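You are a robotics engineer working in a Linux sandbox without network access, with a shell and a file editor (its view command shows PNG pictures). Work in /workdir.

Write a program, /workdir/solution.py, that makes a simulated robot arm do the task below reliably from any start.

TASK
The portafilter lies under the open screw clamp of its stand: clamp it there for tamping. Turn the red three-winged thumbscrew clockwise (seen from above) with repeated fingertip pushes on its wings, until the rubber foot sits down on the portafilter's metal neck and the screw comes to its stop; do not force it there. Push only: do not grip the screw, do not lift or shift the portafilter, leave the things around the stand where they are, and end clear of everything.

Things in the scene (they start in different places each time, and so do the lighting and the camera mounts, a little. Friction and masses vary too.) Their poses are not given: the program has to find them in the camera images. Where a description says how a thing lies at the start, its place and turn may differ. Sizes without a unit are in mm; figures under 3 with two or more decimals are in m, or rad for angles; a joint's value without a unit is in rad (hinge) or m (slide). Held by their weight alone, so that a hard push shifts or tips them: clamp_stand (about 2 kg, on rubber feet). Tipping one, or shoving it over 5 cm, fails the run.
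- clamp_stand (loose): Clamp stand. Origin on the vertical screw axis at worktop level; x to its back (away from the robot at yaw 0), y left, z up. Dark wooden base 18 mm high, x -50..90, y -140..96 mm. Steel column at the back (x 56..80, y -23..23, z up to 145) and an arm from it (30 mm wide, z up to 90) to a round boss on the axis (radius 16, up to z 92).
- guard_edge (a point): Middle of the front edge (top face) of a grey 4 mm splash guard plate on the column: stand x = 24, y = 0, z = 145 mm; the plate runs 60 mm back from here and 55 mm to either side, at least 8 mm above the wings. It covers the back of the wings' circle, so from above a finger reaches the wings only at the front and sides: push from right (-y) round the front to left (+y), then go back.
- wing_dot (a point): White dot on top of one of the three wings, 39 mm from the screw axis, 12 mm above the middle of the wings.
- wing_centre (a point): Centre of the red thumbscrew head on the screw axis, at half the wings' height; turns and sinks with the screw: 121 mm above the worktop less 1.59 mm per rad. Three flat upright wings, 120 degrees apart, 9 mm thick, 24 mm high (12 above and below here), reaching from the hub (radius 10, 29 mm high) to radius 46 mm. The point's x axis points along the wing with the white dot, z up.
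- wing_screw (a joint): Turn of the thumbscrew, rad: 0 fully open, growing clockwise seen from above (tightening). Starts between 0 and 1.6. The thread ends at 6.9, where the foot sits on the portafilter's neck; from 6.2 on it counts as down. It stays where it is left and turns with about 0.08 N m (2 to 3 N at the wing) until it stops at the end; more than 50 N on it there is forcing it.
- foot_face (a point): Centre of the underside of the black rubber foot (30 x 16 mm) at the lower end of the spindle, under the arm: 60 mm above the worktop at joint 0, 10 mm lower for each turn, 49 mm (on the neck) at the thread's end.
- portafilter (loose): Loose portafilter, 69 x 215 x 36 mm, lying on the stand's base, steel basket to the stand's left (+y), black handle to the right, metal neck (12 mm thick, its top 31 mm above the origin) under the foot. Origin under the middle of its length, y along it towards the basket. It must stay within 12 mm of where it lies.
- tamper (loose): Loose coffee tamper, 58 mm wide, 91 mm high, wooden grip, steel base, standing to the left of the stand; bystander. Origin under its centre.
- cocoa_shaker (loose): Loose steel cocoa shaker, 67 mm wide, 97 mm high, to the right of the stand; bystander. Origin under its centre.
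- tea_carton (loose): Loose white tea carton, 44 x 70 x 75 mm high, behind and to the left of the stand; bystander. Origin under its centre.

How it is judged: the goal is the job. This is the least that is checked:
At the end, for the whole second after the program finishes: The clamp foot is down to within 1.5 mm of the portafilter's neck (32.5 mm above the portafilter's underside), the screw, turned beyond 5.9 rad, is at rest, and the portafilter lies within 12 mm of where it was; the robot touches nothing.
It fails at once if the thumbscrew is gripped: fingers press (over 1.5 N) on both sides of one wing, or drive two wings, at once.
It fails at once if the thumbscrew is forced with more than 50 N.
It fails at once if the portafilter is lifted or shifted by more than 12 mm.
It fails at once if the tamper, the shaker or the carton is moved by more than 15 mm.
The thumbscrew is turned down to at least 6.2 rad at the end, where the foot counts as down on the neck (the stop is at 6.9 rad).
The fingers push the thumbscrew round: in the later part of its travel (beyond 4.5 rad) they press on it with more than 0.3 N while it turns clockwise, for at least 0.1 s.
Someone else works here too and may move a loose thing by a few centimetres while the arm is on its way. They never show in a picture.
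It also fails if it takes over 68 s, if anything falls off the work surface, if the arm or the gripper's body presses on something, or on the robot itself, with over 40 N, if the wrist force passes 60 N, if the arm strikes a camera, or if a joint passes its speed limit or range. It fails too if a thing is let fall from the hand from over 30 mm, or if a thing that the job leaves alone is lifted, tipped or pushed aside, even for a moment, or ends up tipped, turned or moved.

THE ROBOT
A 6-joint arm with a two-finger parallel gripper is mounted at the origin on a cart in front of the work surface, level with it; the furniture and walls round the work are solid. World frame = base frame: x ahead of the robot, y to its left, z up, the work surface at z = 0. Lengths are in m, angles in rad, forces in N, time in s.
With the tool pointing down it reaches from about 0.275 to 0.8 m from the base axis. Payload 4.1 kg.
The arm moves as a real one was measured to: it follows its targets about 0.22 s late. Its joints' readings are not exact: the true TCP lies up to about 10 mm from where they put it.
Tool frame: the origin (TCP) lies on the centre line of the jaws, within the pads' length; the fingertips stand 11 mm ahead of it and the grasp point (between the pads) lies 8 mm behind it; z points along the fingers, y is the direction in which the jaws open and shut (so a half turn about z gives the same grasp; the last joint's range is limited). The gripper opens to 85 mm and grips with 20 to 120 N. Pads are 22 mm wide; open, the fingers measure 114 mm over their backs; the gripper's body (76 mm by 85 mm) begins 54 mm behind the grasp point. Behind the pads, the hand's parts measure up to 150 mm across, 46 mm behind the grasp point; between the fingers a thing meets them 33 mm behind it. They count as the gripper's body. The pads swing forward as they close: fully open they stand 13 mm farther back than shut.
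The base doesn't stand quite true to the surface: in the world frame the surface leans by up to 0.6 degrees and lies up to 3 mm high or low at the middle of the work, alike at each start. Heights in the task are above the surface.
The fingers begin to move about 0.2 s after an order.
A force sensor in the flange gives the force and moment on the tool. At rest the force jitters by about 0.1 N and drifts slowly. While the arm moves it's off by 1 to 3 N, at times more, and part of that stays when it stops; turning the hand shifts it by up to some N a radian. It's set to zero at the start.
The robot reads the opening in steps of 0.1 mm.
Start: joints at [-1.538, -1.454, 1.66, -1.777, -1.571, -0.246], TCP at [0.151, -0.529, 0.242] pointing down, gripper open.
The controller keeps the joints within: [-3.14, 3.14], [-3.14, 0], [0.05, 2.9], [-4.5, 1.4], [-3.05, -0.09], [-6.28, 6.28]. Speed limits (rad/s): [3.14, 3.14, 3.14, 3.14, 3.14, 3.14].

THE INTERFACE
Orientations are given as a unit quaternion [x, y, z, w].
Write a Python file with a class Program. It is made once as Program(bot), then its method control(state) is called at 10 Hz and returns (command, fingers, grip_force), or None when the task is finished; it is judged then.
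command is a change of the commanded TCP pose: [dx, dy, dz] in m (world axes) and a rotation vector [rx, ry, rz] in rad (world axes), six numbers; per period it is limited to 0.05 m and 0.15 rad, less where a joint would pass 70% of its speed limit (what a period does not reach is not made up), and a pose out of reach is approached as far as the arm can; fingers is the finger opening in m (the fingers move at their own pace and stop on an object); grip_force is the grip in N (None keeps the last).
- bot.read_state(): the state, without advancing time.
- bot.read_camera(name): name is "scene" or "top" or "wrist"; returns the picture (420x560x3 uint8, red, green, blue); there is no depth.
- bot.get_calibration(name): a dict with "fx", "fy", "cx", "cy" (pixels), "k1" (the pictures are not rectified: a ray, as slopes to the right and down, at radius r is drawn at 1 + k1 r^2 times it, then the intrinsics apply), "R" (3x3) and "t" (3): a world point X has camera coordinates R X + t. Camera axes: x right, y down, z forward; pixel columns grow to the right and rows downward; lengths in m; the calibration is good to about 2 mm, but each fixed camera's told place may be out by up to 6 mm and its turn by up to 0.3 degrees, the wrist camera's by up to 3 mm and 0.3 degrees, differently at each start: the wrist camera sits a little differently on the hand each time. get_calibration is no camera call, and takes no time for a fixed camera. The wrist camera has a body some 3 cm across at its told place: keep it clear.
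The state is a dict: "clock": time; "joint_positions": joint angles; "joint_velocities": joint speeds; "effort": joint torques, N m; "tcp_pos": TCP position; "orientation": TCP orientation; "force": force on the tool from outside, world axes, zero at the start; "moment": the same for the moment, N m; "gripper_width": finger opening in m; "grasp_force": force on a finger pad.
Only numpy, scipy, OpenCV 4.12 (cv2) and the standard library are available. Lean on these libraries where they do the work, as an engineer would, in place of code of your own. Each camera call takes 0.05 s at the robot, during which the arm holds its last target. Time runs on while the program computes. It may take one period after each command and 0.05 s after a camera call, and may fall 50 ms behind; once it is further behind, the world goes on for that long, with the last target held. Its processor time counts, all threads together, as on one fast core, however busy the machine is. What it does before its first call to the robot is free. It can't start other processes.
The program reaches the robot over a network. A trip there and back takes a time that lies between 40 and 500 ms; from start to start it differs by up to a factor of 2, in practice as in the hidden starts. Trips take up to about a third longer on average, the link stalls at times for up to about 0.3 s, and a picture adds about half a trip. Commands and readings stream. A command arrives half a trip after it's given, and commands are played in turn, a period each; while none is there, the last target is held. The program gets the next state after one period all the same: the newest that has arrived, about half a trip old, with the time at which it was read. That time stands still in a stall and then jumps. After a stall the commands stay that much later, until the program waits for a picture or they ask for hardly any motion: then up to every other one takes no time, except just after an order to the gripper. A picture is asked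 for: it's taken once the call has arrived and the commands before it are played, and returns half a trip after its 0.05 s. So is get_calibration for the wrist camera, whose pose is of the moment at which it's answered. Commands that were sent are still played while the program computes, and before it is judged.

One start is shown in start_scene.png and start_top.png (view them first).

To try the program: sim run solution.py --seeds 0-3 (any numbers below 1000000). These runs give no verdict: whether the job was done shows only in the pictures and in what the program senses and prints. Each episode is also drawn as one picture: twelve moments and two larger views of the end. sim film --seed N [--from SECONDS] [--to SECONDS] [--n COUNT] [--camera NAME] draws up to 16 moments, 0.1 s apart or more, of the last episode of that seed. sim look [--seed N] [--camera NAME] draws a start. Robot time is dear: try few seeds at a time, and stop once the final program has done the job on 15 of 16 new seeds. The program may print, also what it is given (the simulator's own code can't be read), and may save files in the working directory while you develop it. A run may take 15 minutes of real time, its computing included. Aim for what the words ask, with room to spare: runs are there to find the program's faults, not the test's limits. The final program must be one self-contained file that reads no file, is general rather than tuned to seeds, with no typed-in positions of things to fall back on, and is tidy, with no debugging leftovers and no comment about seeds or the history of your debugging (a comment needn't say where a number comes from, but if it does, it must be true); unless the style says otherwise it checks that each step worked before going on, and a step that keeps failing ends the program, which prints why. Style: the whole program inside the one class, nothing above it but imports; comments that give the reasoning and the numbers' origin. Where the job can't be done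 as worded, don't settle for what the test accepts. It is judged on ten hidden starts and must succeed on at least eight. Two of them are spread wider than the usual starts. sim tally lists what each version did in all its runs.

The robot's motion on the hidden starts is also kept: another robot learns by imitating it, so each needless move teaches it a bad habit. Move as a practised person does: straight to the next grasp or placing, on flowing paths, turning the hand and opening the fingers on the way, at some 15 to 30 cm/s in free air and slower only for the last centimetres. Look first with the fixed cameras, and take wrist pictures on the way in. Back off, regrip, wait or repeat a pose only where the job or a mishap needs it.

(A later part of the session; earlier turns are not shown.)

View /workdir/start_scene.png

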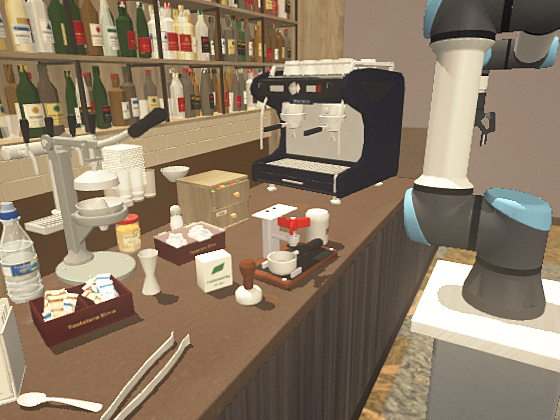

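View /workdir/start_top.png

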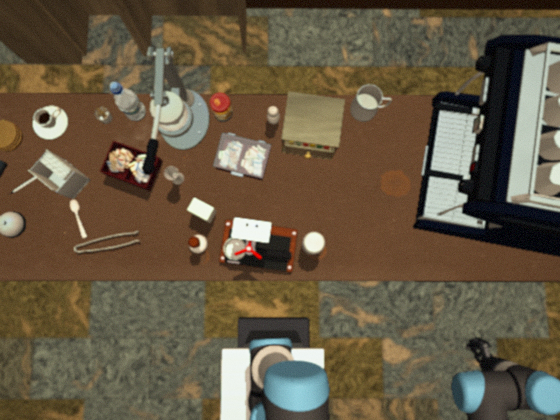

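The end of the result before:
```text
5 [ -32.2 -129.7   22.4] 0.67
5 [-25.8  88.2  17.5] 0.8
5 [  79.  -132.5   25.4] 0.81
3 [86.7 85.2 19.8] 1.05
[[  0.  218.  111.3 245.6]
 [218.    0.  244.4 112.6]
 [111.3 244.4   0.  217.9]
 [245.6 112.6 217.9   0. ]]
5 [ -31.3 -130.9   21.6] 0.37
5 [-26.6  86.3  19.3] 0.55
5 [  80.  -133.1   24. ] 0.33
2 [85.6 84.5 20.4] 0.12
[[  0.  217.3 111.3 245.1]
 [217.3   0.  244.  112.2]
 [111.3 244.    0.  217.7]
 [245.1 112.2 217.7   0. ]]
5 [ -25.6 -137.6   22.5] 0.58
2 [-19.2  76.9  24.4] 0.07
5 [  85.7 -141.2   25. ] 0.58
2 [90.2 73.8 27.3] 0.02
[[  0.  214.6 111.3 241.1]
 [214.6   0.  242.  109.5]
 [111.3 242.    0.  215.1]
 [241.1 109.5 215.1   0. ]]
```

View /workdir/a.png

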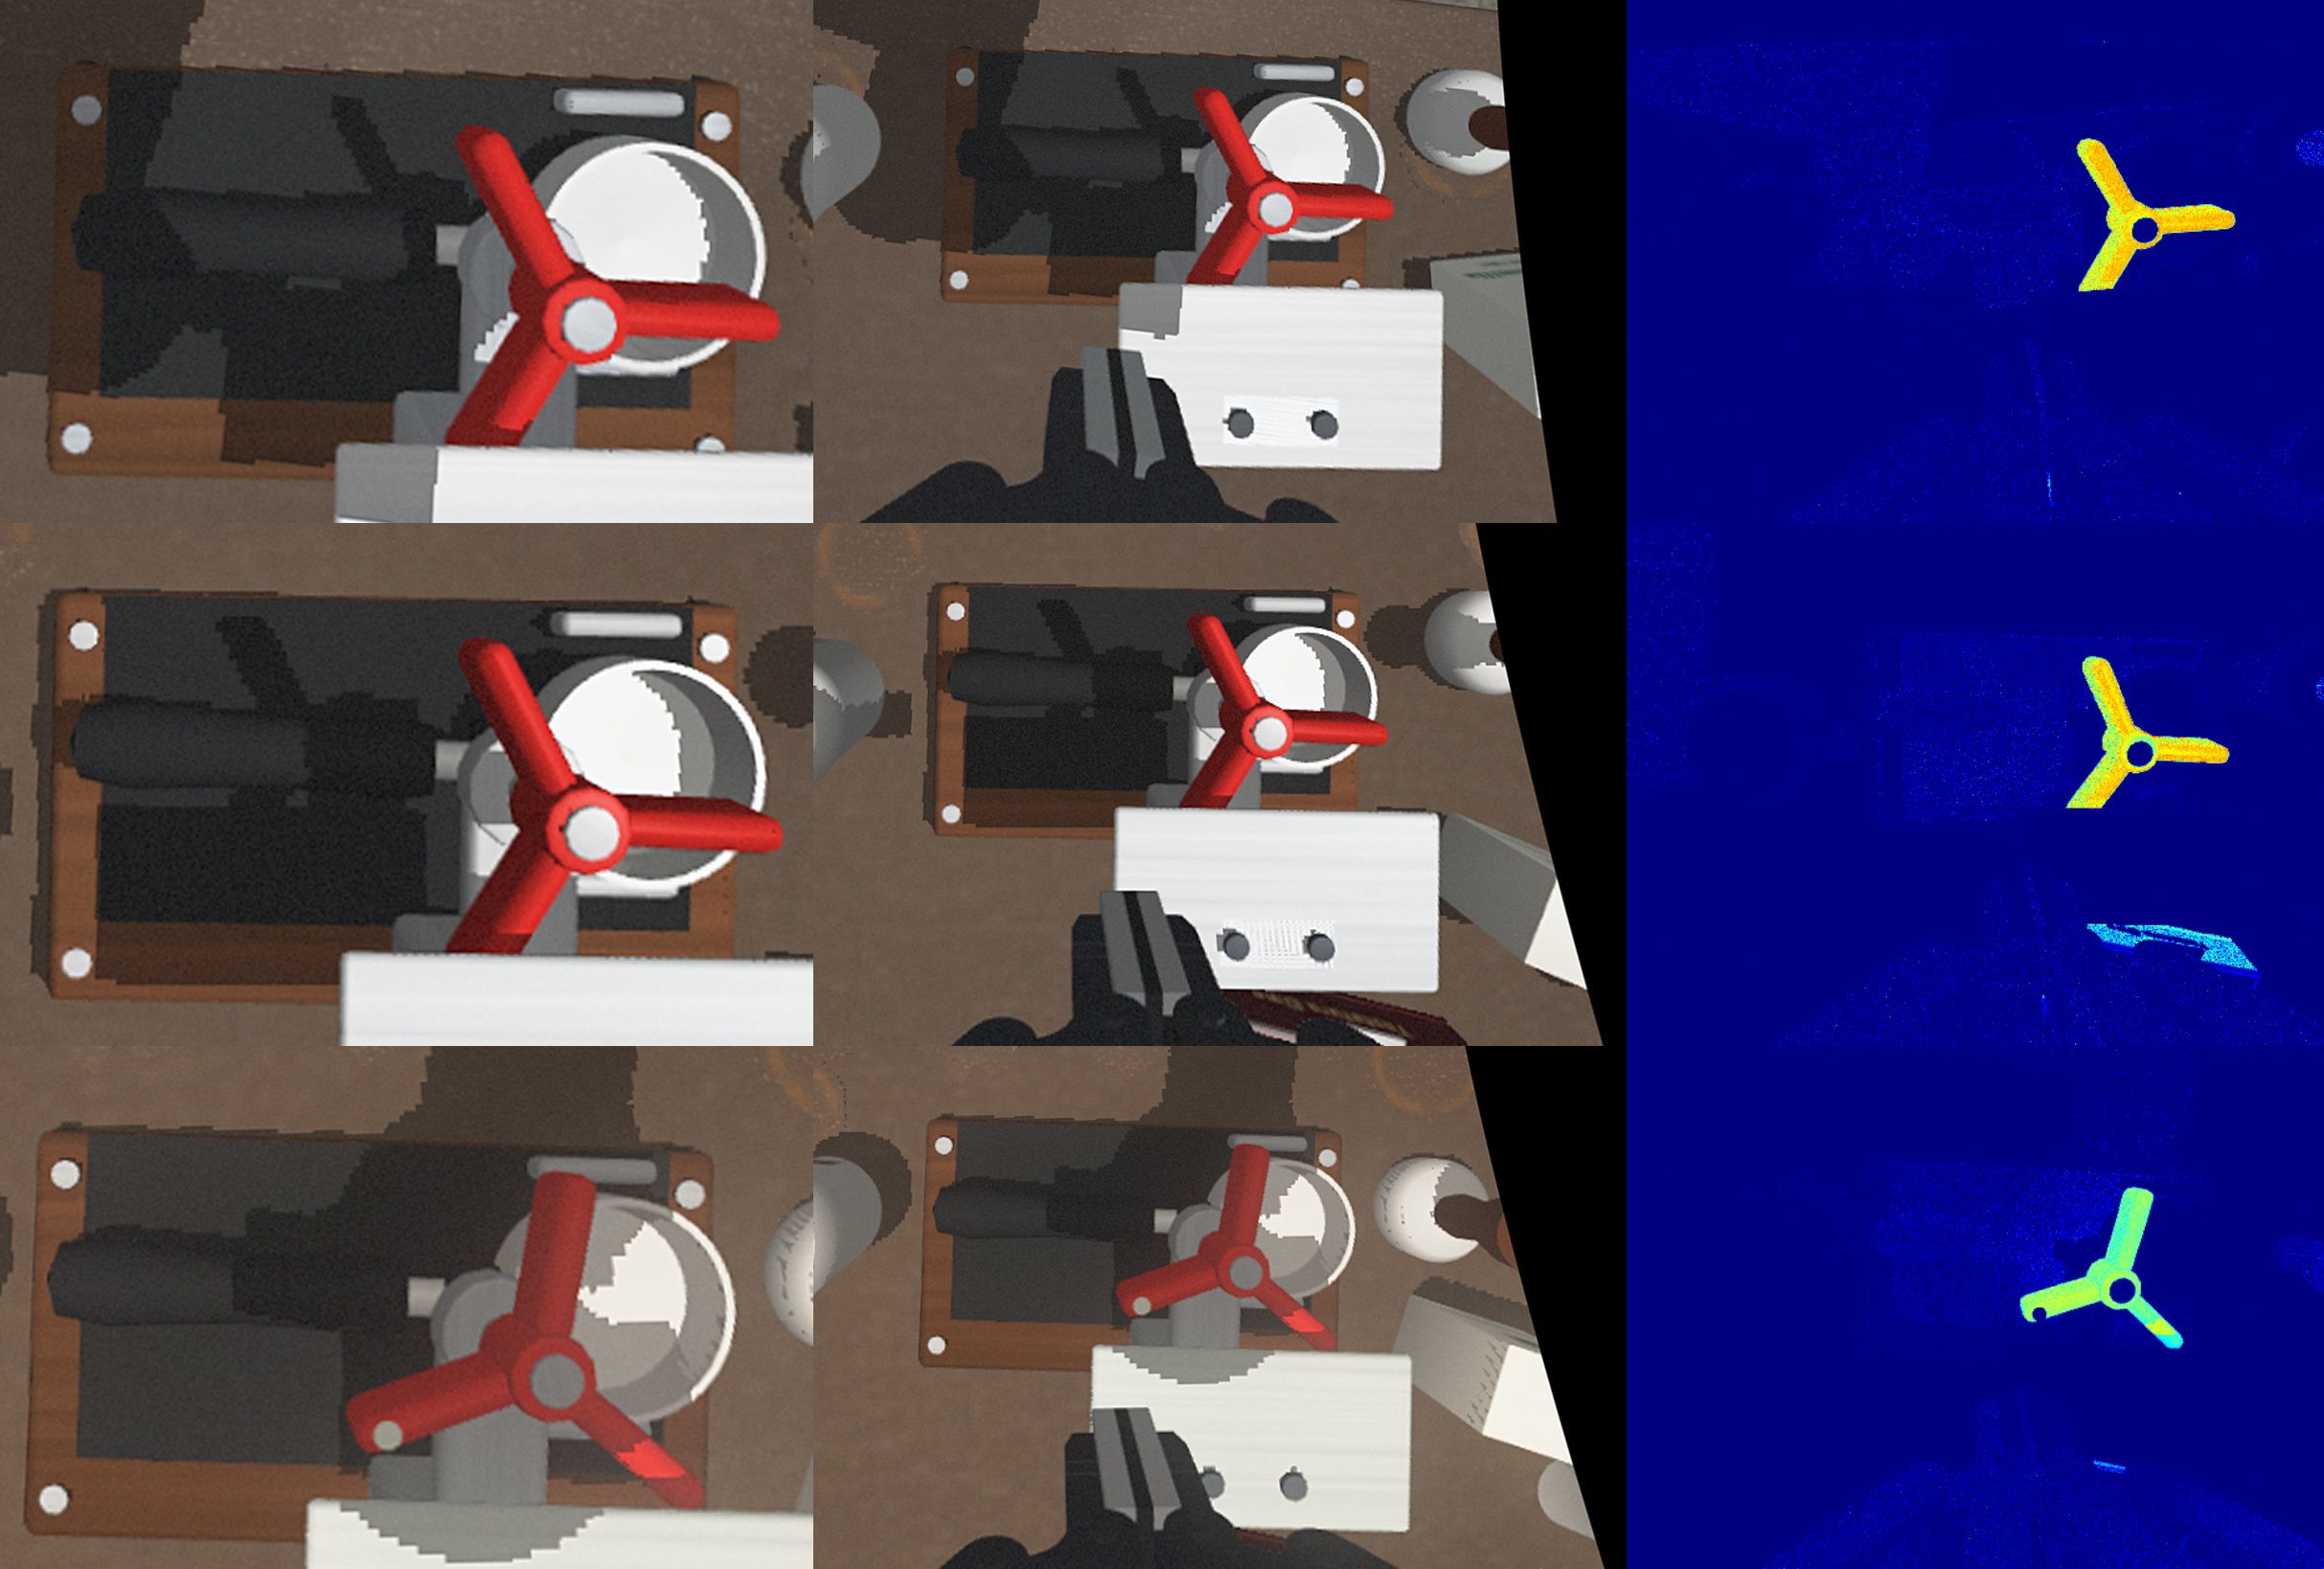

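```bash
cd /workdir; cat > solution.py <<'E'
import cv2
import numpy as np
from scipy.optimize import least_squares
from scipy.spatial.transform import Rotation


class Program:
    """Tightens the clamp's thumbscrew by pushing its wings with the shut fingers.

    The top camera finds the stand, and wrist pictures on the way in fix it
    relative to the hand, which cancels the error of the joint readings. Each
    push carries one wing round the front to the place where a wing stands at
    the thread's end; the fingers then hop back over the hub to the next wing.
    A picture checks every push, and the last one feels its way onto the stop.

    A "bearing" is an angle about the screw axis, clockwise from the stand's
    back: 90 deg is the right, 180 the front, 270 the left. The dotted wing's
    bearing equals the screw's turn. A "fit" is the vector
    [x, y, z of the head's centre when fully open, tilt x, tilt y, yaw, turn].
    """

    PERIOD = 0.1

    # From the task description.
    HEAD_Z = 0.121
    PITCH = 0.00159             # the head sinks this much per rad
    STOP = 6.9
    MID_START = 0.8             # middle of the starting turns, 0 to 1.6
    THIRD = 2 * np.pi / 3       # from wing to wing
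    WING_REACH, WING_HALF_HEIGHT, WING_HALF_THICK = 0.046, 0.012, 0.0045
    TIP = 0.011                 # fingertips ahead of the TCP
    END_BEARING = STOP - THIRD  # 275 deg: the last wing pushed, at the stop

    # The white studs in the base's corners, in the stand's frame, measured in
    # wrist pictures. Lying far apart, they give the stand's yaw and distance.
    STUDS = np.array([[x, y, 0.020] for x in (-0.032, 0.080) for y in (-0.130, 0.086)])

    # The fingertips' circle: 14 mm or more off the hub, yet well inside the
    # wings' reach. They run 5 mm below the wings' middle, and hop 15 mm over
    # the wings (12 mm over the hub).
    RADIUS = 0.038
    PUSH_Z, HOP_Z = -0.005, 0.027
    # Half a pad (11 mm) and half a wing keep the tips this far behind the wing.
    LEAD = np.arcsin((0.011 + WING_HALF_THICK) / RADIUS)
    # The tips land 45 deg behind a wing, but no farther back than 84 deg: there
    # the pads are 9 mm off the guard and 5 mm off the wing of a fully open screw.
    RUN_UP, FIRST_BEARING = np.radians(45), np.radians(84)

    # Fingertip places in the stand's frame. From LOOK the fingers hide neither
    # the head nor the front studs; CLEAR_Z is 12 mm above the guard.
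    LOOK = np.array([0.010, -0.055, 0.210])
    CLEAR_Z = 0.157
    REST_Z = 0.200

    BUMP_FORCE = 10.0           # above a push (3 N) plus the sensor's error in motion (3 N)
    STOP_FORCE = 6.0
    CREEP = 0.0002
    CREEP_FROM, CREEP_PAST = 0.003, 0.008
    TRIES = 3

    class Failure(Exception):
        """A step that kept failing."""

    def __init__(self, bot):
        self.bot = bot
        self.state = bot.read_state()
        self.target = np.array(self.state["tcp_pos"], float)
        self.attitude = Rotation.from_quat(self.state["orientation"])
        self.fit = None
        self.lead = self.LEAD
        self.steps = self.run()

    def control(self, state):
        self.state = state
        command = next(self.steps, None)
        # The fingers shut on the way in and stay shut, as one blunt pusher.
        return None if command is None else (command, 0.0, 40.0)

    # ------------------------------------------------------------------ the job

    def run(self):
        try:
            self.survey()
            yield from self.approach()
            yield from self.tighten()
            print(f"Clamped: the screw is at its stop, seen at {self.fit[6]:.2f} rad.")
        except self.Failure as failure:
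            print(f"Giving up: {failure}.")
            if self.fit is not None:
                yield from self.withdraw(self.REST_Z)

    def survey(self):
        """Find the stand from above, and note how the wrist camera sits on the hand."""
        self.wrist = self.bot.get_calibration("wrist")
        hand = self.attitude.as_matrix()
        self.mount = (self.wrist["R"] @ hand, self.wrist["R"] @ self.target + self.wrist["t"])
        camera = self.bot.get_calibration("top")
        # The search covers the arm's whole reach ahead of it.
        guess = np.array([0.55, 0.0, self.HEAD_Z, 0.0, 0.0, 0.0, self.MID_START])
        for _ in range(self.TRIES):
            self.fit = self.locate(self.bot.read_camera("top"), camera, guess, 0.36, 0.002)
            if self.fit is not None:
                return
        raise self.Failure("the top camera does not show the thumbscrew and its stand")

    def approach(self):
        """Come in above the first landing place, looking twice: the stand may be moved meanwhile."""
        for _ in range(self.TRIES):
            yield from self.travel(self.place(self.LOOK))
            if self.look(self.MID_START) and (yield from self.hover(self.MID_START)):
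                return
        raise self.Failure("the wrist camera gives no steady view of the thumbscrew")

    def hover(self, turn):
        """Go to just above the guard over the landing place; true if a picture confirms it."""
        for _ in range(self.TRIES):
            yield from self.travel(self.above_landing())
            if self.look(turn) and np.linalg.norm(self.above_landing() - self.target) < 0.008:
                return True
        return False

    def tighten(self):
        """Push wing after wing until the stop is both felt and seen."""
        mishaps = 0
        way_in = self.drop
        while True:
            goal, landing = self.next_push()
            last = goal > self.STOP - 1.0
            end = self.END_BEARING - self.lead - last * self.CREEP_FROM / self.RADIUS
            start_turn = self.fit[6]
            strokes, begin = way_in(self.on_circle(landing, start_turn, self.PUSH_Z))
            done = yield from self.play(strokes + [self.sweep(begin, landing, end, start_turn, goal)],
                                        self.BUMP_FORCE)
            turn = self.turn_at(self.state["tcp_pos"], goal, start_turn)
            if done and last:
                done = yield from self.feel_for_stop(end)
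                yield from self.withdraw(self.REST_Z)
                if self.look(self.STOP) and done and abs(self.fit[6] - self.STOP) < 0.12:
                    return
                turn = self.fit[6]
            elif done and self.look(goal) and abs(self.fit[6] - goal) < 0.35:
                # The fingers are still on the wing, so the picture also tells their
                # true lead, which places the last push to a fraction of a millimetre.
                wing = self.END_BEARING + self.fit[6] - goal
                self.lead = wing - self.bearing(self.state["tcp_pos"])
                self.fit[6] += end - self.bearing(self.state["tcp_pos"])
                way_in = self.hop
                continue
            else:
                yield from self.withdraw(self.CLEAR_Z)
            mishaps += 1
            print(f"The push to {goal:.2f} rad went wrong.")
            if mishaps == self.TRIES:
                raise self.Failure("the pushes keep going wrong")
            if not (self.look(turn) and (yield from self.hover(self.fit[6]))):
                raise self.Failure("the wrist camera has lost the thumbscrew")
            way_in = self.drop

    def next_push(self):
        """The turn at which the next push ends, and the bearing at which the tips land for it."""
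        turn = self.fit[6]
        # A wing within 0.4 rad of its end place is done with: the next one is in reach.
        later = max(np.floor((self.STOP - turn - 0.4) / self.THIRD), 0)
        goal = self.STOP - later * self.THIRD
        wing = self.END_BEARING - (goal - turn)
        return goal, max(wing - self.RUN_UP, self.FIRST_BEARING)

    def turn_at(self, tcp, goal, start_turn):
        """The turn that the push towards goal has made once the TCP has come to tcp."""
        return max(start_turn, goal + self.bearing(tcp) + self.lead - self.END_BEARING)

    def feel_for_stop(self, bearing):
        """Creep on round the circle until the force rises; true if it does."""
        forces = []
        limit = bearing + (self.CREEP_FROM + self.CREEP_PAST) / self.RADIUS
        clock = None
        while bearing < limit:
            if self.state["clock"] != clock:
                clock = self.state["clock"]
                forces.append(-np.dot(self.state["force"], self.tangent(bearing)))
                if len(forces) > 3 and forces[-1] - np.median(forces) > self.STOP_FORCE:
                    return True
                bearing += self.CREEP / self.RADIUS
            yield self.step_to(self.on_circle(bearing, self.STOP, self.PUSH_Z))
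        return False

    # ----------------------------------------------------------------- geometry

    def place(self, tips):
        """The TCP that puts the fingertips at a point of the stand's frame."""
        offset = np.asarray(tips) + [0.0, 0.0, self.TIP - self.HEAD_Z]
        return self.fit[:3] + Rotation.from_euler("z", self.fit[5]).apply(offset)

    def on_circle(self, bearing, turn, height):
        """The TCP for the fingertips on their circle, at a height above the wings' middle."""
        return self.place([self.RADIUS * np.cos(bearing), -self.RADIUS * np.sin(bearing),
                           self.HEAD_Z - self.PITCH * turn + height])

    def above_landing(self):
        return self.on_circle(self.next_push()[1], 0.0, self.CLEAR_Z - self.HEAD_Z)

    def bearing(self, point):
        x, y = point[:2] - self.fit[:2]
        return (self.fit[5] - np.arctan2(y, x)) % (2 * np.pi)

    def tangent(self, bearing):
        """The clockwise direction at a bearing."""
        angle = self.fit[5] - bearing
        return np.array([np.sin(angle), -np.cos(angle), 0.0])

    # ------------------------------------------------------------------- motion
    # A stroke is (start time, duration, shift), where shift(u) is the displacement
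    # at progress u from 0 to 1. Overlapping strokes add up to a rounded path.

    def step_to(self, point, spin=(0.0, 0.0, 0.0)):
        command = np.r_[point - self.target, spin]
        self.target = point
        self.attitude = Rotation.from_rotvec(spin) * self.attitude
        return command

    def play(self, strokes, force_limit=np.inf, spin=np.zeros(3)):
        """Play strokes, turning the hand by spin meanwhile; false if cut short by a bump."""
        def ease(u):
            return (1 - np.cos(np.pi * np.clip(u, 0, 1))) / 2

        origin, force = self.target, np.array(self.state["force"])
        count = int(np.ceil(max(start + span for start, span, _ in strokes) / self.PERIOD - 1e-6))
        for i in range(1, count + 1):
            if np.linalg.norm(self.state["force"] - force) > force_limit:
                return False
            point = origin + sum(shift(ease((i * self.PERIOD - start) / span))
                                 for start, span, shift in strokes)
            yield self.step_to(point, spin * (ease(i / count) - ease((i - 1) / count)))
        return True

    @staticmethod
    def line(start, span, shift):
        return start, span, lambda u: u * np.asarray(shift)

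    def travel(self, point):
        """Go straight to point at about 0.2 m/s, squaring the hand to the stand.

        The jaws lie along the guard's edge, so that the hand's narrow side faces
        it, and the camera is at the front, where the guard hides nothing.
        """
        square = Rotation.from_euler("yz", [np.pi, self.fit[5]])
        spin = (square * self.attitude.inv()).as_rotvec()
        shift = point - self.target
        span = max(0.3 + np.linalg.norm(shift) / 0.21, np.linalg.norm(spin) / 0.7)
        yield from self.play([self.line(0.0, span, shift)], spin=spin)

    def drop(self, point):
        """Strokes from the hover down between the wings, and the time when the push may begin."""
        shift = point - self.target
        return [self.line(0.0, 0.3, shift * [1, 1, 0]), self.line(0.0, 0.7, shift * [0, 0, 1])], 0.6

    def hop(self, point):
        """Strokes off the wing, over the hub and down at point, and the time when the push may begin."""
        away = -0.004 * self.tangent(self.bearing(self.target))
        up = np.array([0.0, 0.0, self.HOP_Z - self.PUSH_Z])
        return [self.line(0.0, 0.2, away), self.line(0.0, 0.5, up),
                self.line(0.3, 0.7, point - self.target - away), self.line(0.8, 0.5, -up)], 1.2

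    def sweep(self, start, first, last, first_turn, last_turn):
        """The stroke round the circle between two bearings, sinking with the screw."""
        def point(u):
            return self.on_circle(first + u * (last - first), first_turn + u * (last_turn - first_turn), 0.0)

        span = 0.4 + self.RADIUS * abs(last - first) / 0.075
        return start, span, lambda u: point(u) - point(0.0)

    def withdraw(self, height):
        """Ease off the wing at once, then rise until the fingertips are at height."""
        rise = self.place([0.0, 0.0, height])[2] - self.target[2]
        if rise > 0.001:
            away = -0.005 * self.tangent(self.bearing(self.target))
            yield from self.play([self.line(0.0, 0.2, away),
                                  self.line(0.1, 0.3 + rise / 0.2, [0.0, 0.0, rise])])

    # ------------------------------------------------------------------- vision

    def look(self, turn):
        """Update the fit from a wrist picture; turn, good to 60 deg, tells the like wings apart."""
        for _ in range(2):
            image = self.bot.read_camera("wrist")
            self.state = self.bot.read_state()
            rotation = self.mount[0] @ Rotation.from_quat(self.state["orientation"]).as_matrix().T
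            camera = dict(self.wrist, R=rotation, t=self.mount[1] - rotation @ self.state["tcp_pos"])
            fit = self.locate(image, camera, np.r_[self.fit[:6], turn], 0.13, 0.0015)
            if fit is not None:
                self.fit = fit
                return True
        return False

    @staticmethod
    def project(camera, points):
        """Pixels of world points (..., 3), and the pixels per metre at each."""
        local = points @ camera["R"].T + camera["t"]
        slope = local[..., :2] / local[..., 2:]
        slope = slope * (1 + camera["k1"] * (slope ** 2).sum(-1, keepdims=True))
        return slope * [camera["fx"], camera["fy"]] + [camera["cx"], camera["cy"]], camera["fx"] / local[..., 2]

    def flatten(self, image, camera, centre, reach, cell):
        """The picture resampled on a level square about centre, and its cells' world points."""
        ticks = np.arange(-reach, reach, cell)
        grid = np.stack(np.meshgrid(ticks, ticks, [0.0], indexing="ij"), -1)[:, :, 0] + centre
        pixels = self.project(camera, grid)[0].astype(np.float32)
        return cv2.remap(image, pixels, None, cv2.INTER_LINEAR), grid

    def locate(self, image, camera, guess, reach, cell):
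        """The fit that a picture shows within reach of guess, or None."""
        red, green, blue = cv2.split(cv2.GaussianBlur(image.astype(np.float32), (0, 0), 0.6))
        # Browns have more green than blue and the screw has not; the ratio ignores shadows.
        redness = (red - green - 2 * np.maximum(green - blue, 0)) / (red + 15)
        mask = ((redness > 0.24) & (red > 45)).astype(np.uint8)
        head = self.find_head(mask, camera, guess, reach, cell)
        if head is None:
            return None
        centre, heading = head
        centre[2] = guess[2]
        yaw, seen, studs = self.find_studs(blue, camera, centre)
        if len(seen) < 2:
            return None
        turn = guess[6] + (yaw - heading - guess[6] + self.THIRD / 2) % self.THIRD - self.THIRD / 2
        return self.refine(np.r_[centre, 0.0, 0.0, yaw, turn], camera, mask, seen, studs)

    def find_head(self, mask, camera, guess, reach, cell):
        """Match a three-armed star to the red pixels: its centre and one arm's heading, or None."""
        level = guess[:3] - [0.0, 0.0, self.PITCH * guess[6]]
        flat, grid = self.flatten(mask.astype(np.float32), camera, level, reach, cell)
        half = int(0.054 / cell)
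        x, y = np.mgrid[-half:half + 1, -half:half + 1] * cell
        radius, angle = np.hypot(x, y), np.arctan2(y, x)
        best, head = 0.2, None
        for heading in np.arange(0, self.THIRD, np.radians(10)):
            off_arm = radius * np.abs(np.sin((angle - heading + self.THIRD / 2) % self.THIRD - self.THIRD / 2))
            arms = (off_arm < 0.005) & (radius < self.WING_REACH)
            gaps = (off_arm > 0.012) & (radius < 0.054)
            # Red between the arms counts against, which rules out lids and boxes.
            star = (arms / arms.sum() - 2 * gaps / gaps.sum()).astype(np.float32)
            _, score, _, (j, i) = cv2.minMaxLoc(cv2.matchTemplate(flat, star, cv2.TM_CCORR))
            if score > best:
                best, head = score, (grid[i + half, j + half].copy(), heading)
        return head

    def find_studs(self, blue, camera, centre):
        """The stand's rough yaw, which studs are seen, and their pixels."""
        cell, half, slack = 0.001, 8, 12
        level = centre + [0.0, 0.0, self.STUDS[0, 2] - self.HEAD_Z]
        flat, grid = self.flatten(blue, camera, level, 0.18, cell)
        disc = np.clip(5 - np.hypot(*np.mgrid[-half:half + 1, -half:half + 1]), 0, 1).astype(np.float32)
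        match = cv2.matchTemplate(flat, disc, cv2.TM_CCOEFF_NORMED)
        # Round but faint marks are wood grain or noise.
        match *= cv2.matchTemplate(flat, disc, cv2.TM_CCOEFF) > 12 * disc.sum()
        grid = grid[half:-half, half:-half]
        spots = np.argwhere((match > 0.7) & (match == cv2.dilate(match, np.ones((9, 9), np.uint8))))
        if len(spots) < 2:
            return 0.0, [], []
        points = []
        for i, j in spots:
            near = np.s_[max(i - 2, 0):i + 3, max(j - 2, 0):j + 3]
            weights = np.maximum(match[near] - match[i, j] + 0.2, 0)
            points.append(np.average(grid[near].reshape(-1, 3), axis=0, weights=weights.ravel()))
        points = np.array(points)
        yaws = np.radians(np.arange(-60, 60))
        expected = np.einsum("yij,sj->ysi", Rotation.from_euler("z", yaws).as_matrix(), self.STUDS * [1, 1, 0])
        gaps = np.linalg.norm(expected[:, :, None] + level - points, axis=-1)
        best = np.minimum(gaps.min(2), slack * cell).sum(1).argmin()
        seen = np.flatnonzero(gaps[best].min(1) < slack * cell)
        return yaws[best], seen, self.project(camera, points[gaps[best].argmin(1)[seen]])[0]

    def outline_gaps(self, fit, camera, outline):
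        """How far pixels lie outside the wings' silhouette; a wing is a rectangle with rounded rims."""
        rim = self.WING_HALF_THICK
        along = np.array([0, 1, 1, 0]) * (self.WING_REACH - rim)
        up = np.array([1, 1, -1, -1]) * (self.WING_HALF_HEIGHT - rim) - self.PITCH * fit[6]
        angle = -fit[6] + self.THIRD * np.arange(3)[:, None]
        corners = np.stack([along * np.cos(angle), along * np.sin(angle), np.tile(up, (3, 1))], -1)
        pixels, scale = self.project(camera, corners @ Rotation.from_euler("xyz", fit[3:6]).as_matrix().T + fit[:3])
        edges = np.roll(pixels, -1, 1) - pixels
        offsets = outline[:, None, None] - pixels
        share = np.clip((offsets * edges).sum(-1) / ((edges ** 2).sum(-1) + 1e-9), 0, 1)
        distance = np.linalg.norm(offsets - share[..., None] * edges, axis=-1).min(2)
        sides = np.sign(edges[..., 0] * offsets[..., 1] - edges[..., 1] * offsets[..., 0])
        inside = np.abs(sides.sum(2)) == 4
        return (np.where(inside, -distance, distance) - rim * scale.mean(1)).min(1)

    def refine(self, rough, camera, mask, seen, studs):
        """Fit the model to the red outline and the studs together; None if it does not fit."""
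        outline = np.concatenate(cv2.findContours(mask, cv2.RETR_LIST, cv2.CHAIN_APPROX_NONE)[0])[::2, 0]
        pixel, scale = self.project(camera, rough[:3])
        outline = outline[self.outline_gaps(rough, camera, outline) < 0.008 * scale]
        if len(outline) < 15:
            return None
        # How far the fit may stray from the rough one: height by the arm's error, tilt by the worktop's lean.
        spread = np.array([0.01, 0.01, 0.004, 0.005, 0.005, 0.2, 0.3])

        def misfit(fit):
            rotation = Rotation.from_euler("xyz", fit[3:6])
            model = rotation.apply(self.STUDS[seen] - [0.0, 0.0, self.HEAD_Z]) + fit[:3]
            # Contour pixels lie half a pixel inside the true outline.
            return np.r_[self.outline_gaps(fit, camera, outline) + 0.5,
                         np.tile((self.project(camera, model)[0] - studs).ravel(), 8), (fit - rough) / spread]

        # The robust loss drops the outline of the hub and of whatever hides a wing.
        fit = rough
        for tolerance in (3.0, 1.0):
            result = least_squares(misfit, fit, x_scale=spread, loss="cauchy", f_scale=tolerance,
                                   ftol=1e-4, max_nfev=15)
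            fit = result.x
        gaps = np.abs(result.fun)
        fitting = (gaps[:len(outline)] < 1.5).mean() > 0.4
        studs_fitting = (gaps[len(outline):][:studs.size].reshape(-1, 2).max(1) < 2.5).sum() >= 2
        return fit if fitting and studs_fitting else None
E
cat > t1.py <<'E'
import pickle,glob,cv2,numpy as np,time
cv2.setNumThreads(1)
from scipy.spatial.transform import Rotation as Ro
import solution
from solution import Program
np.set_printoptions(precision=1,suppress=True,linewidth=150)
P=Program.__new__(Program)
ls=solution.least_squares;last={}
def l2(*a,**k): last['r']=ls(*a,**k);return last['r']
solution.least_squares=l2
rf=P.refine
def r2(rough,c,m,seen,studs):
    f=rf(rough,c,m,seen,studs);r=last['r'].fun;n=len(r)-7-8*studs.size
    last['s']=f"n{n} in {(abs(r[:n])<1.5).mean():.2f} med {np.median(r[:n]):.2f} {seen} {r[n:n+studs.size]}";return f
P.refine=r2
def show(im,c,g,*a):
    t=time.time();last['s']='';f=P.locate(im,c,g,*a);t=time.time()-t
    print(None if f is None else np.r_[f[:3]*1e3,np.degrees(f[3:])],'%.3f'%t,last['s']);return f
G=np.array([.55,0,.121,0,0,0,.8])
if __name__=='__main__':
  for f in sorted(glob.glob('d/start*')):
    d=pickle.load(open(f,'rb'));show(*d['top'],G,.36,.002)
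  for f in sorted(glob.glob('d/probe*')):
    log,pics,_=pickle.load(open(f,'rb'));print()
    g=show(*pics[2][1:3],G,.36,.002)
    _,_,w,s,_=pics[0];H=Ro.from_quat(s['orientation']).as_matrix();m=(w['R']@H,w['R']@s['tcp_pos']+w['t'])
    for n,im,c,s,_ in pics[3:9]:
        R=m[0]@Ro.from_quat(s['orientation']).as_matrix().T
        g=show(im,dict(w,R=R,t=m[1]-R@s['tcp_pos']),g,.13,.0015)
E
OMP_NUM_THREADS=1 python3 t1.py
```

```text
[474.8  21.9 109.8  -0.    2.1 -10.7  -0.9] 0.130 n40 in 0.85 med 0.24 [0 1 2 3] [ 0.1  0.2 -0.1  0.1 -0.  -0.1 -0.  -0.2]
[460.4  81.8 108.4   0.1   1.3   5.   34. ] 0.109 n45 in 0.87 med 0.64 [0 1 2 3] [ 0.2  0.  -0.1  0.1  0.  -0.1  0.1 -0.1]
[535.1  42.4 116.9   0.2   1.6  -1.2  34.3] 0.099 n43 in 0.88 med 0.54 [0 1 2 3] [ 0.2  0.1 -0.1  0.1  0.1 -0.2  0.1 -0.1]
[520.9  90.  109.2  -0.    1.8  -3.3  69.2] 0.170 n51 in 0.80 med 0.88 [0 1 2 3] [ 0.2  0.1 -0.3  0.2  0.  -0.1  0.1 -0.2]
[491.6 169.  106.   -0.1   1.1  -9.1  53.4] 0.150 n47 in 0.91 med 0.32 [0 1 2] [ 0.1  0.1 -0.3 -0.1  0.1 -0.2]
[451.2  87.3 100.1  -0.1   0.9 -14.5  46. ] 0.134 n45 in 0.78 med 0.67 [0 1 2 3] [-0.1  0.1 -0.1  0.   0.1 -0.2  0.1 -0.2]
[ 562.5 -127.   112.2    0.1    1.     2.2   76.1] 0.118 n48 in 0.71 med 1.02 [0 1 2 3] [ 0.1  0.2 -0.   0.2  0.1 -0.2 -0.1 -0.3]
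[510.4  40.2 114.1  -0.    1.7   3.7  60.1] 0.101 n49 in 0.76 med 0.98 [0 1 2 3] [ 0.3  0.1 -0.2  0.1 -0.  -0.1 -0.1 -0.2]

[459.8  82.  107.8   0.    0.9   5.   35.3] 0.110 n44 in 0.84 med 0.36 [0 1 2 3] [ 0.1  0.  -0.1  0.1  0.  -0.2  0.1 -0.2]
[465.7  83.9 129.2  -1.7   0.1   5.4  31.8] 0.118 n221 in 0.74 med 0.06 [1 3] [-0.2 -0.4  0.1  1.3]
[464.1  81.9 126.   -0.9   1.    5.2  30.9] 0.123 n223 in 0.67 med 0.18 [0 1 2 3] [-0.5  0.1  2.4  0.   0.1  0.2 -0.1  0.3]
[464.5  82.4 123.7  -1.4   1.1   5.2  30.9] 0.108 n235 in 0.63 med 0.13 [0 1 2] [-0.6  0.1  0.7  0.2 -0.1  0.2]
[463.8  81.9 127.   -0.7   1.1   5.2  30.6] 0.110 n216 in 0.65 med -0.04 [0 1 2 3] [-1.1  0.2  2.9  0.2  0.1 -0.2  0.2  0.3]
[462.6  81.1 128.7  -0.1   0.5   5.2  30.8] 0.116 n237 in 0.67 med -0.12 [0 1 2] [-0.7 -0.1  5.3  0.5  0.4  0.2]
[463.9  82.8 127.8  -0.7   1.    5.2  31.1] 0.118 n258 in 0.61 med -0.15 [0 1 2 3] [-2.6  0.2  2.1  0.2  0.1 -0.1  0.3  0.2]

[534.8  42.6 117.    0.1   1.5  -1.3  34.5] 0.112 n43 in 0.86 med 0.40 [0 1 2 3] [ 0.2  0.1 -0.1  0.1  0.1 -0.2  0.  -0.1]
[542.3  45.2 125.9  -0.4   1.1  -2.   31.5] 0.104 n218 in 0.68 med 0.14 [0 1 2 3] [-0.5  0.   2.4  0.2  0.1  0.2 -0.2  0.2]
[538.4  41.4 126.1  -0.4   1.   -1.2  31.5] 0.115 n224 in 0.69 med 0.09 [0 1 2 3] [-0.6 -0.   2.2  0.2  0.2  0.3 -0.2  0.2]
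[538.8  42.1 123.9  -0.9   1.1  -1.2  31.5] 0.122 n235 in 0.63 med 0.02 [0 1 2] [-0.6 -0.1  0.4  0.4  0.1  0.3]
[538.2  41.5 126.4  -0.4   1.   -1.2  31.7] 0.101 n212 in 0.63 med 0.15 [0 1 2 3] [-1.   0.1  2.4  0.3  0.1  0.1 -0.1  0.2]
[537.6  40.9 127.5   0.    0.6  -1.5  31.2] 0.103 n234 in 0.65 med 0.19 [0 1 2 3] [-0.5  0.2  4.2  1.5 -0.2 -0.3  1.1 -0. ]
[537.2  42.  128.6   0.1   0.7  -1.2  31.7] 0.118 n250 in 0.63 med -0.13 [0 1 2] [-2.  -0.3  3.5  0.5  0.4  0.4]

[520.3  90.  109.1  -0.    1.5  -3.3  68.8] 0.100 n51 in 0.78 med 0.82 [0 1 2 3] [ 0.2  0.1 -0.2  0.2  0.  -0.1  0.1 -0.2]
[534.3  83.  127.1  -0.2   0.9  -3.7  68.4] 0.124 n228 in 0.77 med -0.07 [0 1 2] [-0.5 -0.   2.8  0.4  0.2  0.1]
[531.   79.4 127.2  -0.1   0.8  -3.   68.5] 0.112 n232 in 0.76 med -0.04 [0 1 2] [-0.6 -0.1  2.6  0.4  0.2  0.2]
[530.7  79.5 126.8  -0.1   0.7  -3.   68.4] 0.115 n246 in 0.75 med -0.02 [0 1 2] [-0.5 -0.4  2.7  0.3  0.4  0.4]
[531.1  80.  127.   -0.3   0.9  -3.   68.5] 0.103 n214 in 0.68 med -0.08 [0 1 2 3] [-1.1  0.2  2.3  0.4  0.2 -0.1 -0.1  0.1]
[531.2  80.2 125.7  -0.4   0.6  -3.1  69.1] 0.129 n183 in 0.62 med -0.37 [0 1 2 3] [-0.5  0.5  1.4  0.7  0.6 -0.1 -0.7 -0. ]
[530.9  80.8 128.4  -0.4   1.   -3.   69. ] 0.122 n262 in 0.61 med 0.22 [0 1 2] [-3.4  0.1  1.6  0.1 -0.2  0.2]
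```

```bash
cd /workdir; cat > t2.py <<'E'
from t1 import *
rows=[]
for f in sorted(glob.glob('d/probe*')):
    log,pics,_=pickle.load(open(f,'rb'));g=P.locate(*pics[2][1:3],G,.36,.002);r=[]
    for n,im,c,s,_ in [pics[i] for i in (4,6,8)]:
        g=P.locate(im,c,g,.13,.0015);u,v=P.project(c,g[:3])[0].astype(int);k=3
        im=cv2.copyMakeBorder(im,0,100,0,100,0)
        cr=cv2.resize(im[v-100:v+70,u-100:u+100,::-1],None,fx=k,fy=k,interpolation=cv2.INTER_CUBIC)
        Y,X=np.mgrid[:cr.shape[0],:cr.shape[1]];pts=np.c_[(X.ravel()+.5)/k-.5+u-100,(Y.ravel()+.5)/k-.5+v-100]
        d=P.outline_gaps(g,c,pts).reshape(X.shape);cr[abs(d)<.17]=(0,255,0);r.append(cr)
    rows.append(np.hstack(r))
cv2.imwrite('a.png',np.vstack(rows))
E
python3 t2.py
```

View /workdir/a.png

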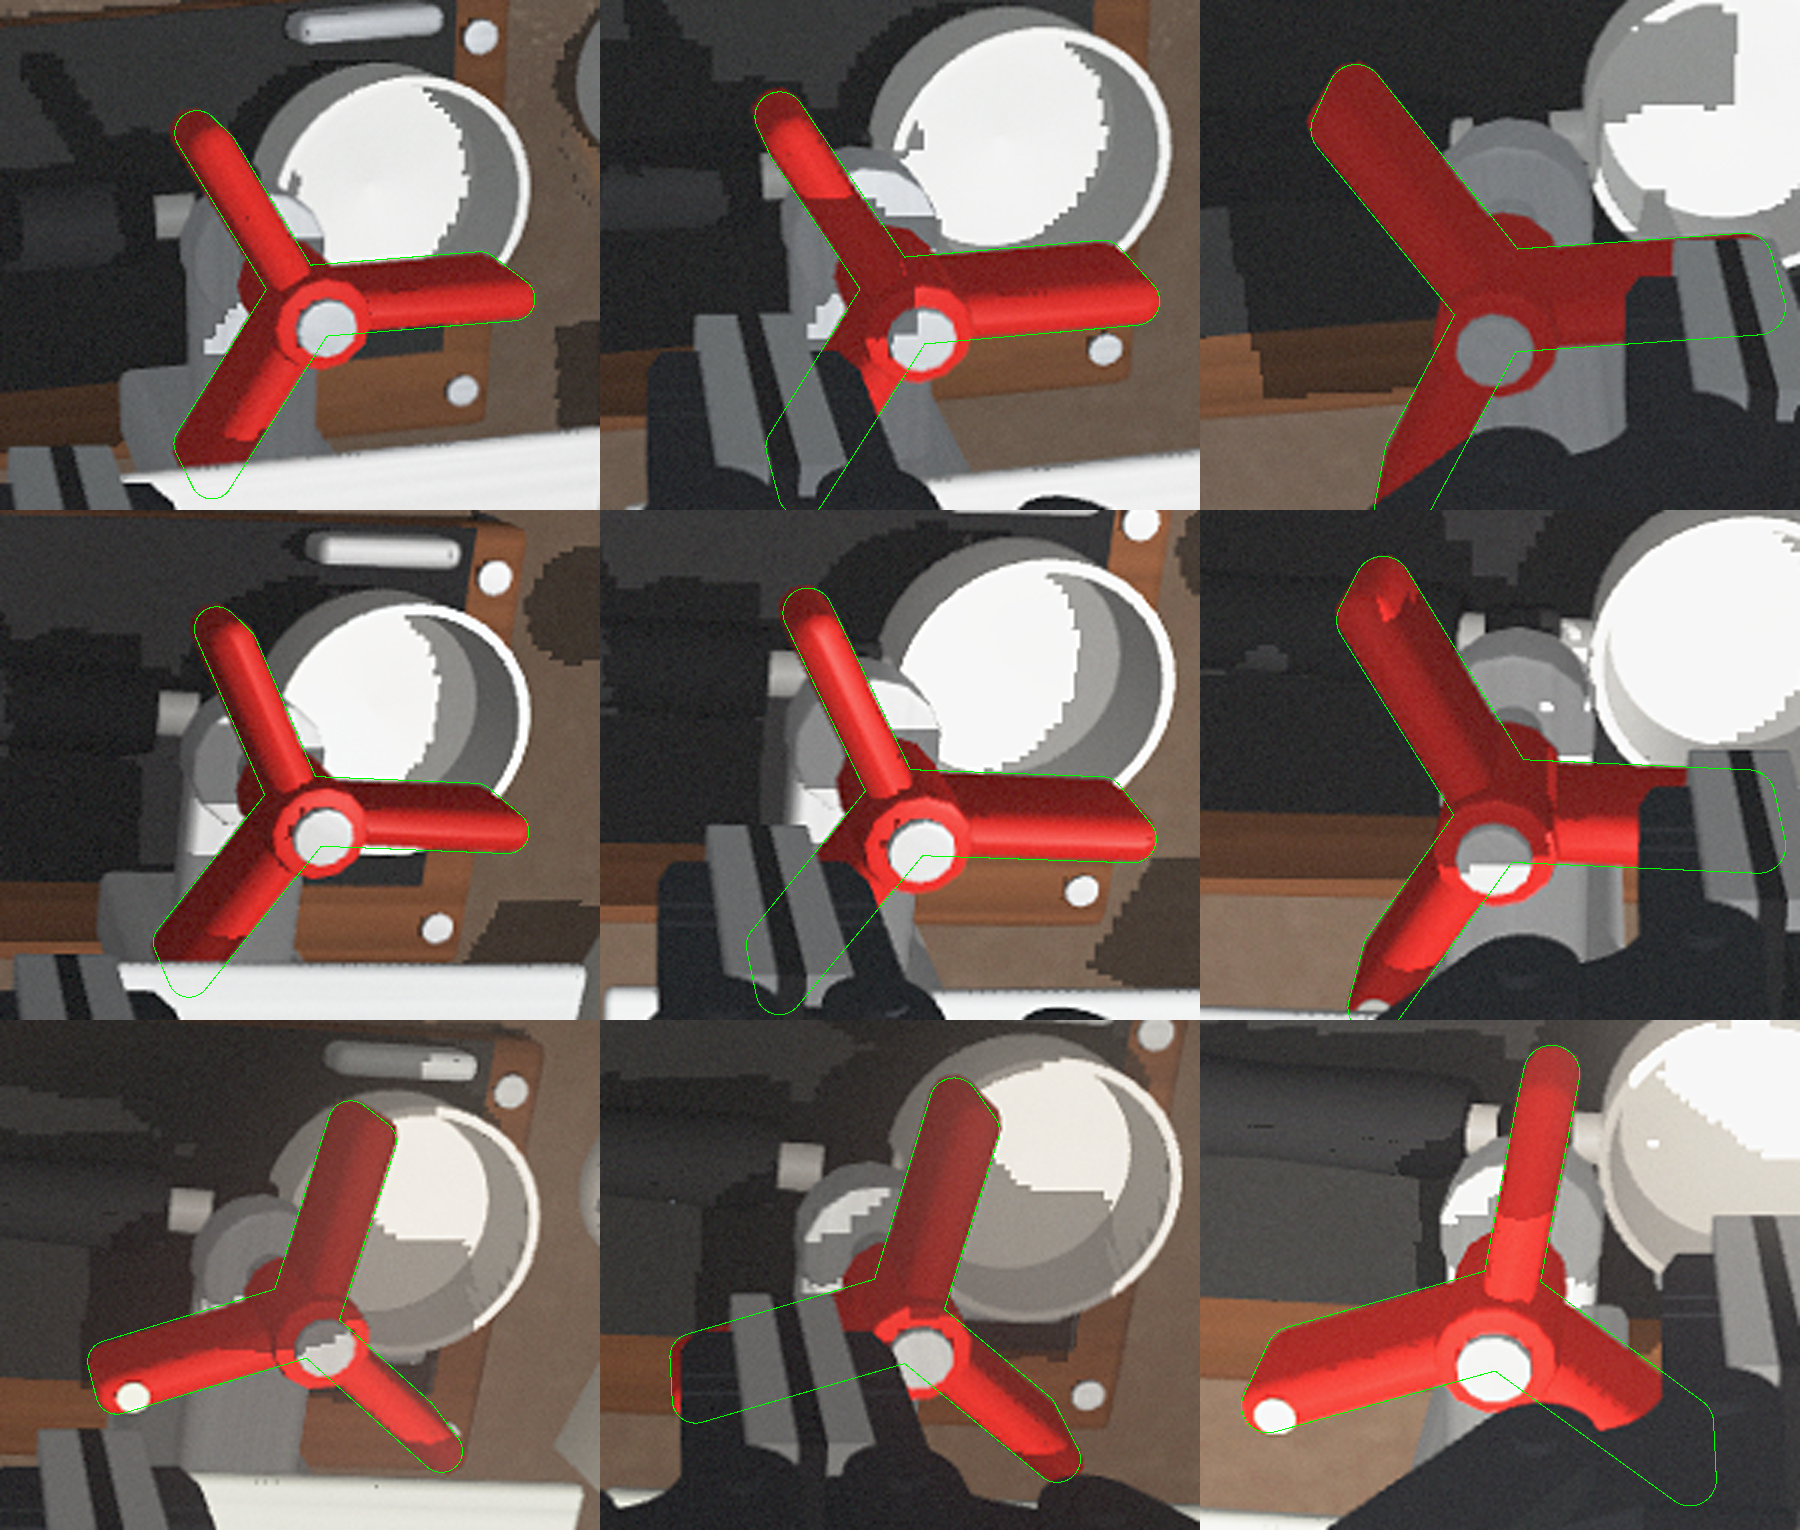

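```bash
cd /workdir; cat > t3.py <<'E'
from t1 import *
from scipy.optimize import least_squares
V=[]
def r3(rough,c,m,seen,studs):
    f=rf(rough,c,m,seen,studs)
    o=np.concatenate(cv2.findContours(m,cv2.RETR_LIST,cv2.CHAIN_APPROX_NONE)[0])[::2,0];o=o[abs(P.outline_gaps(f,c,o))<2.5]
    V.append((f,c,o,seen,studs));return f
for f in sorted(glob.glob('d/probe*')):
    log,pics,_=pickle.load(open(f,'rb'));P.refine=rf;g=P.locate(*pics[2][1:3],G,.36,.002);P.refine=r3
    for n,im,c,s,_ in pics[4:9]: g=P.locate(im,c,g,.13,.0015)
def res(x,pr=False):
    xf,xb,yr,yl,z,b=x[:6];S=np.array([[a,y,z] for a in(xf,xb) for y in(yr,yl)])*1e-3;r=[]
    for i,(f0,c,o,seen,studs) in enumerate(V):
        f=f0+x[6+7*i:13+7*i]*1e-3
        e=(P.project(c,Ro.from_euler('xyz',f[3:6]).apply(S[seen]-[0,0,.121])+f[:3])[0]-studs).ravel()
        r+=[P.outline_gaps(f,c,o)-b,e*3,f[3:5]/.01]
        if pr:print(np.r_[f[:3]*1e3,np.degrees(f[3:])],seen,e)
    return np.concatenate(r+[[(z-20)*3]])
r=least_squares(res,np.r_[-32,80,-130,86,20,0,np.zeros(7*len(V))],loss='soft_l1',max_nfev=30);print(r.x[:6].round(2).tolist());res(r.x,1)
E
OMP_NUM_THREADS=1 python3 t3.py
```

```text
[-35.63, 73.87, -129.23, 83.8, 20.2, -0.27]
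[463.4  81.  127.6  -0.7  -1.3   5.3  31.1] [0 1 2 3] [-0.   0.1 -0.1 -0.  -0.1 -0.   0.1  0.1]
[463.5  80.9 127.4  -0.6  -1.5   5.4  31.2] [0 1 2] [-0.   0.   0.   0.  -0.1  0.1]
[463.1  81.5 128.   -0.5  -1.2   5.4  30.9] [0 1 2 3] [-0.1  0.1  0.1 -0.1 -0.1 -0.1  0.2  0.2]
[463.   81.3 128.3  -0.4  -1.4   5.4  30.9] [0 1 2] [-0.1  0.   0.5 -0.1 -0.1  0.1]
[463.3  82.7 128.8  -0.3  -1.3   5.5  31. ] [0 1 2 3] [-0.1 -0.  -0.  -0.2  0.  -0.1  0.3  0.3]
[537.7  40.7 127.6  -0.2  -1.4  -1.1  31.8] [0 1 2 3] [-0.  -0.  -0.2 -0.   0.  -0.   0.1  0.2]
[537.7  40.6 127.7  -0.1  -1.5  -1.1  31.9] [0 1 2] [-0.1 -0.  -0.1  0.2  0.   0.1]
[537.4  41.1 127.6  -0.2  -1.3  -1.1  31.8] [0 1 2 3] [-0.   0.1 -0.2 -0.1 -0.1 -0.1  0.   0.2]
[537.3  40.7 128.   -0.1  -1.6  -1.5  31.5] [0 1 2 3] [-0.1  0.3  0.1  1.  -1.  -0.1  0.2 -0.4]
[537.4  41.8 128.4   0.2  -1.4  -1.1  31.6] [0 1 2] [ 0.1 -0.   0.1 -0.1 -0.1  0. ]
[530.7  79.3 128.   -0.2  -1.5  -3.   68.9] [0 1 2] [ 0.2  0.  -0.2 -0.1  0.1 -0.1]
[530.5  79.3 127.9  -0.2  -1.5  -2.9  68.9] [0 1 2] [ 0.1 -0.1 -0.2 -0.   0.3 -0.1]
[530.5  80.  127.7  -0.2  -1.4  -3.   68.8] [0 1 2 3] [ 0.2  0.1 -0.3 -0.1  0.2 -0.2 -0.1 -0. ]
[530.7  80.1 127.7  -0.2  -1.4  -3.   68.7] [0 1 2 3] [ 0.4  0.1 -0.4 -0.1  0.2 -0.1 -0.1  0.1]
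[530.2  81.1 129.3   0.1  -1.5  -2.9  68.8] [0 1 2] [ 0.  -0.1  0.2 -0.1 -0.   0.1]
```

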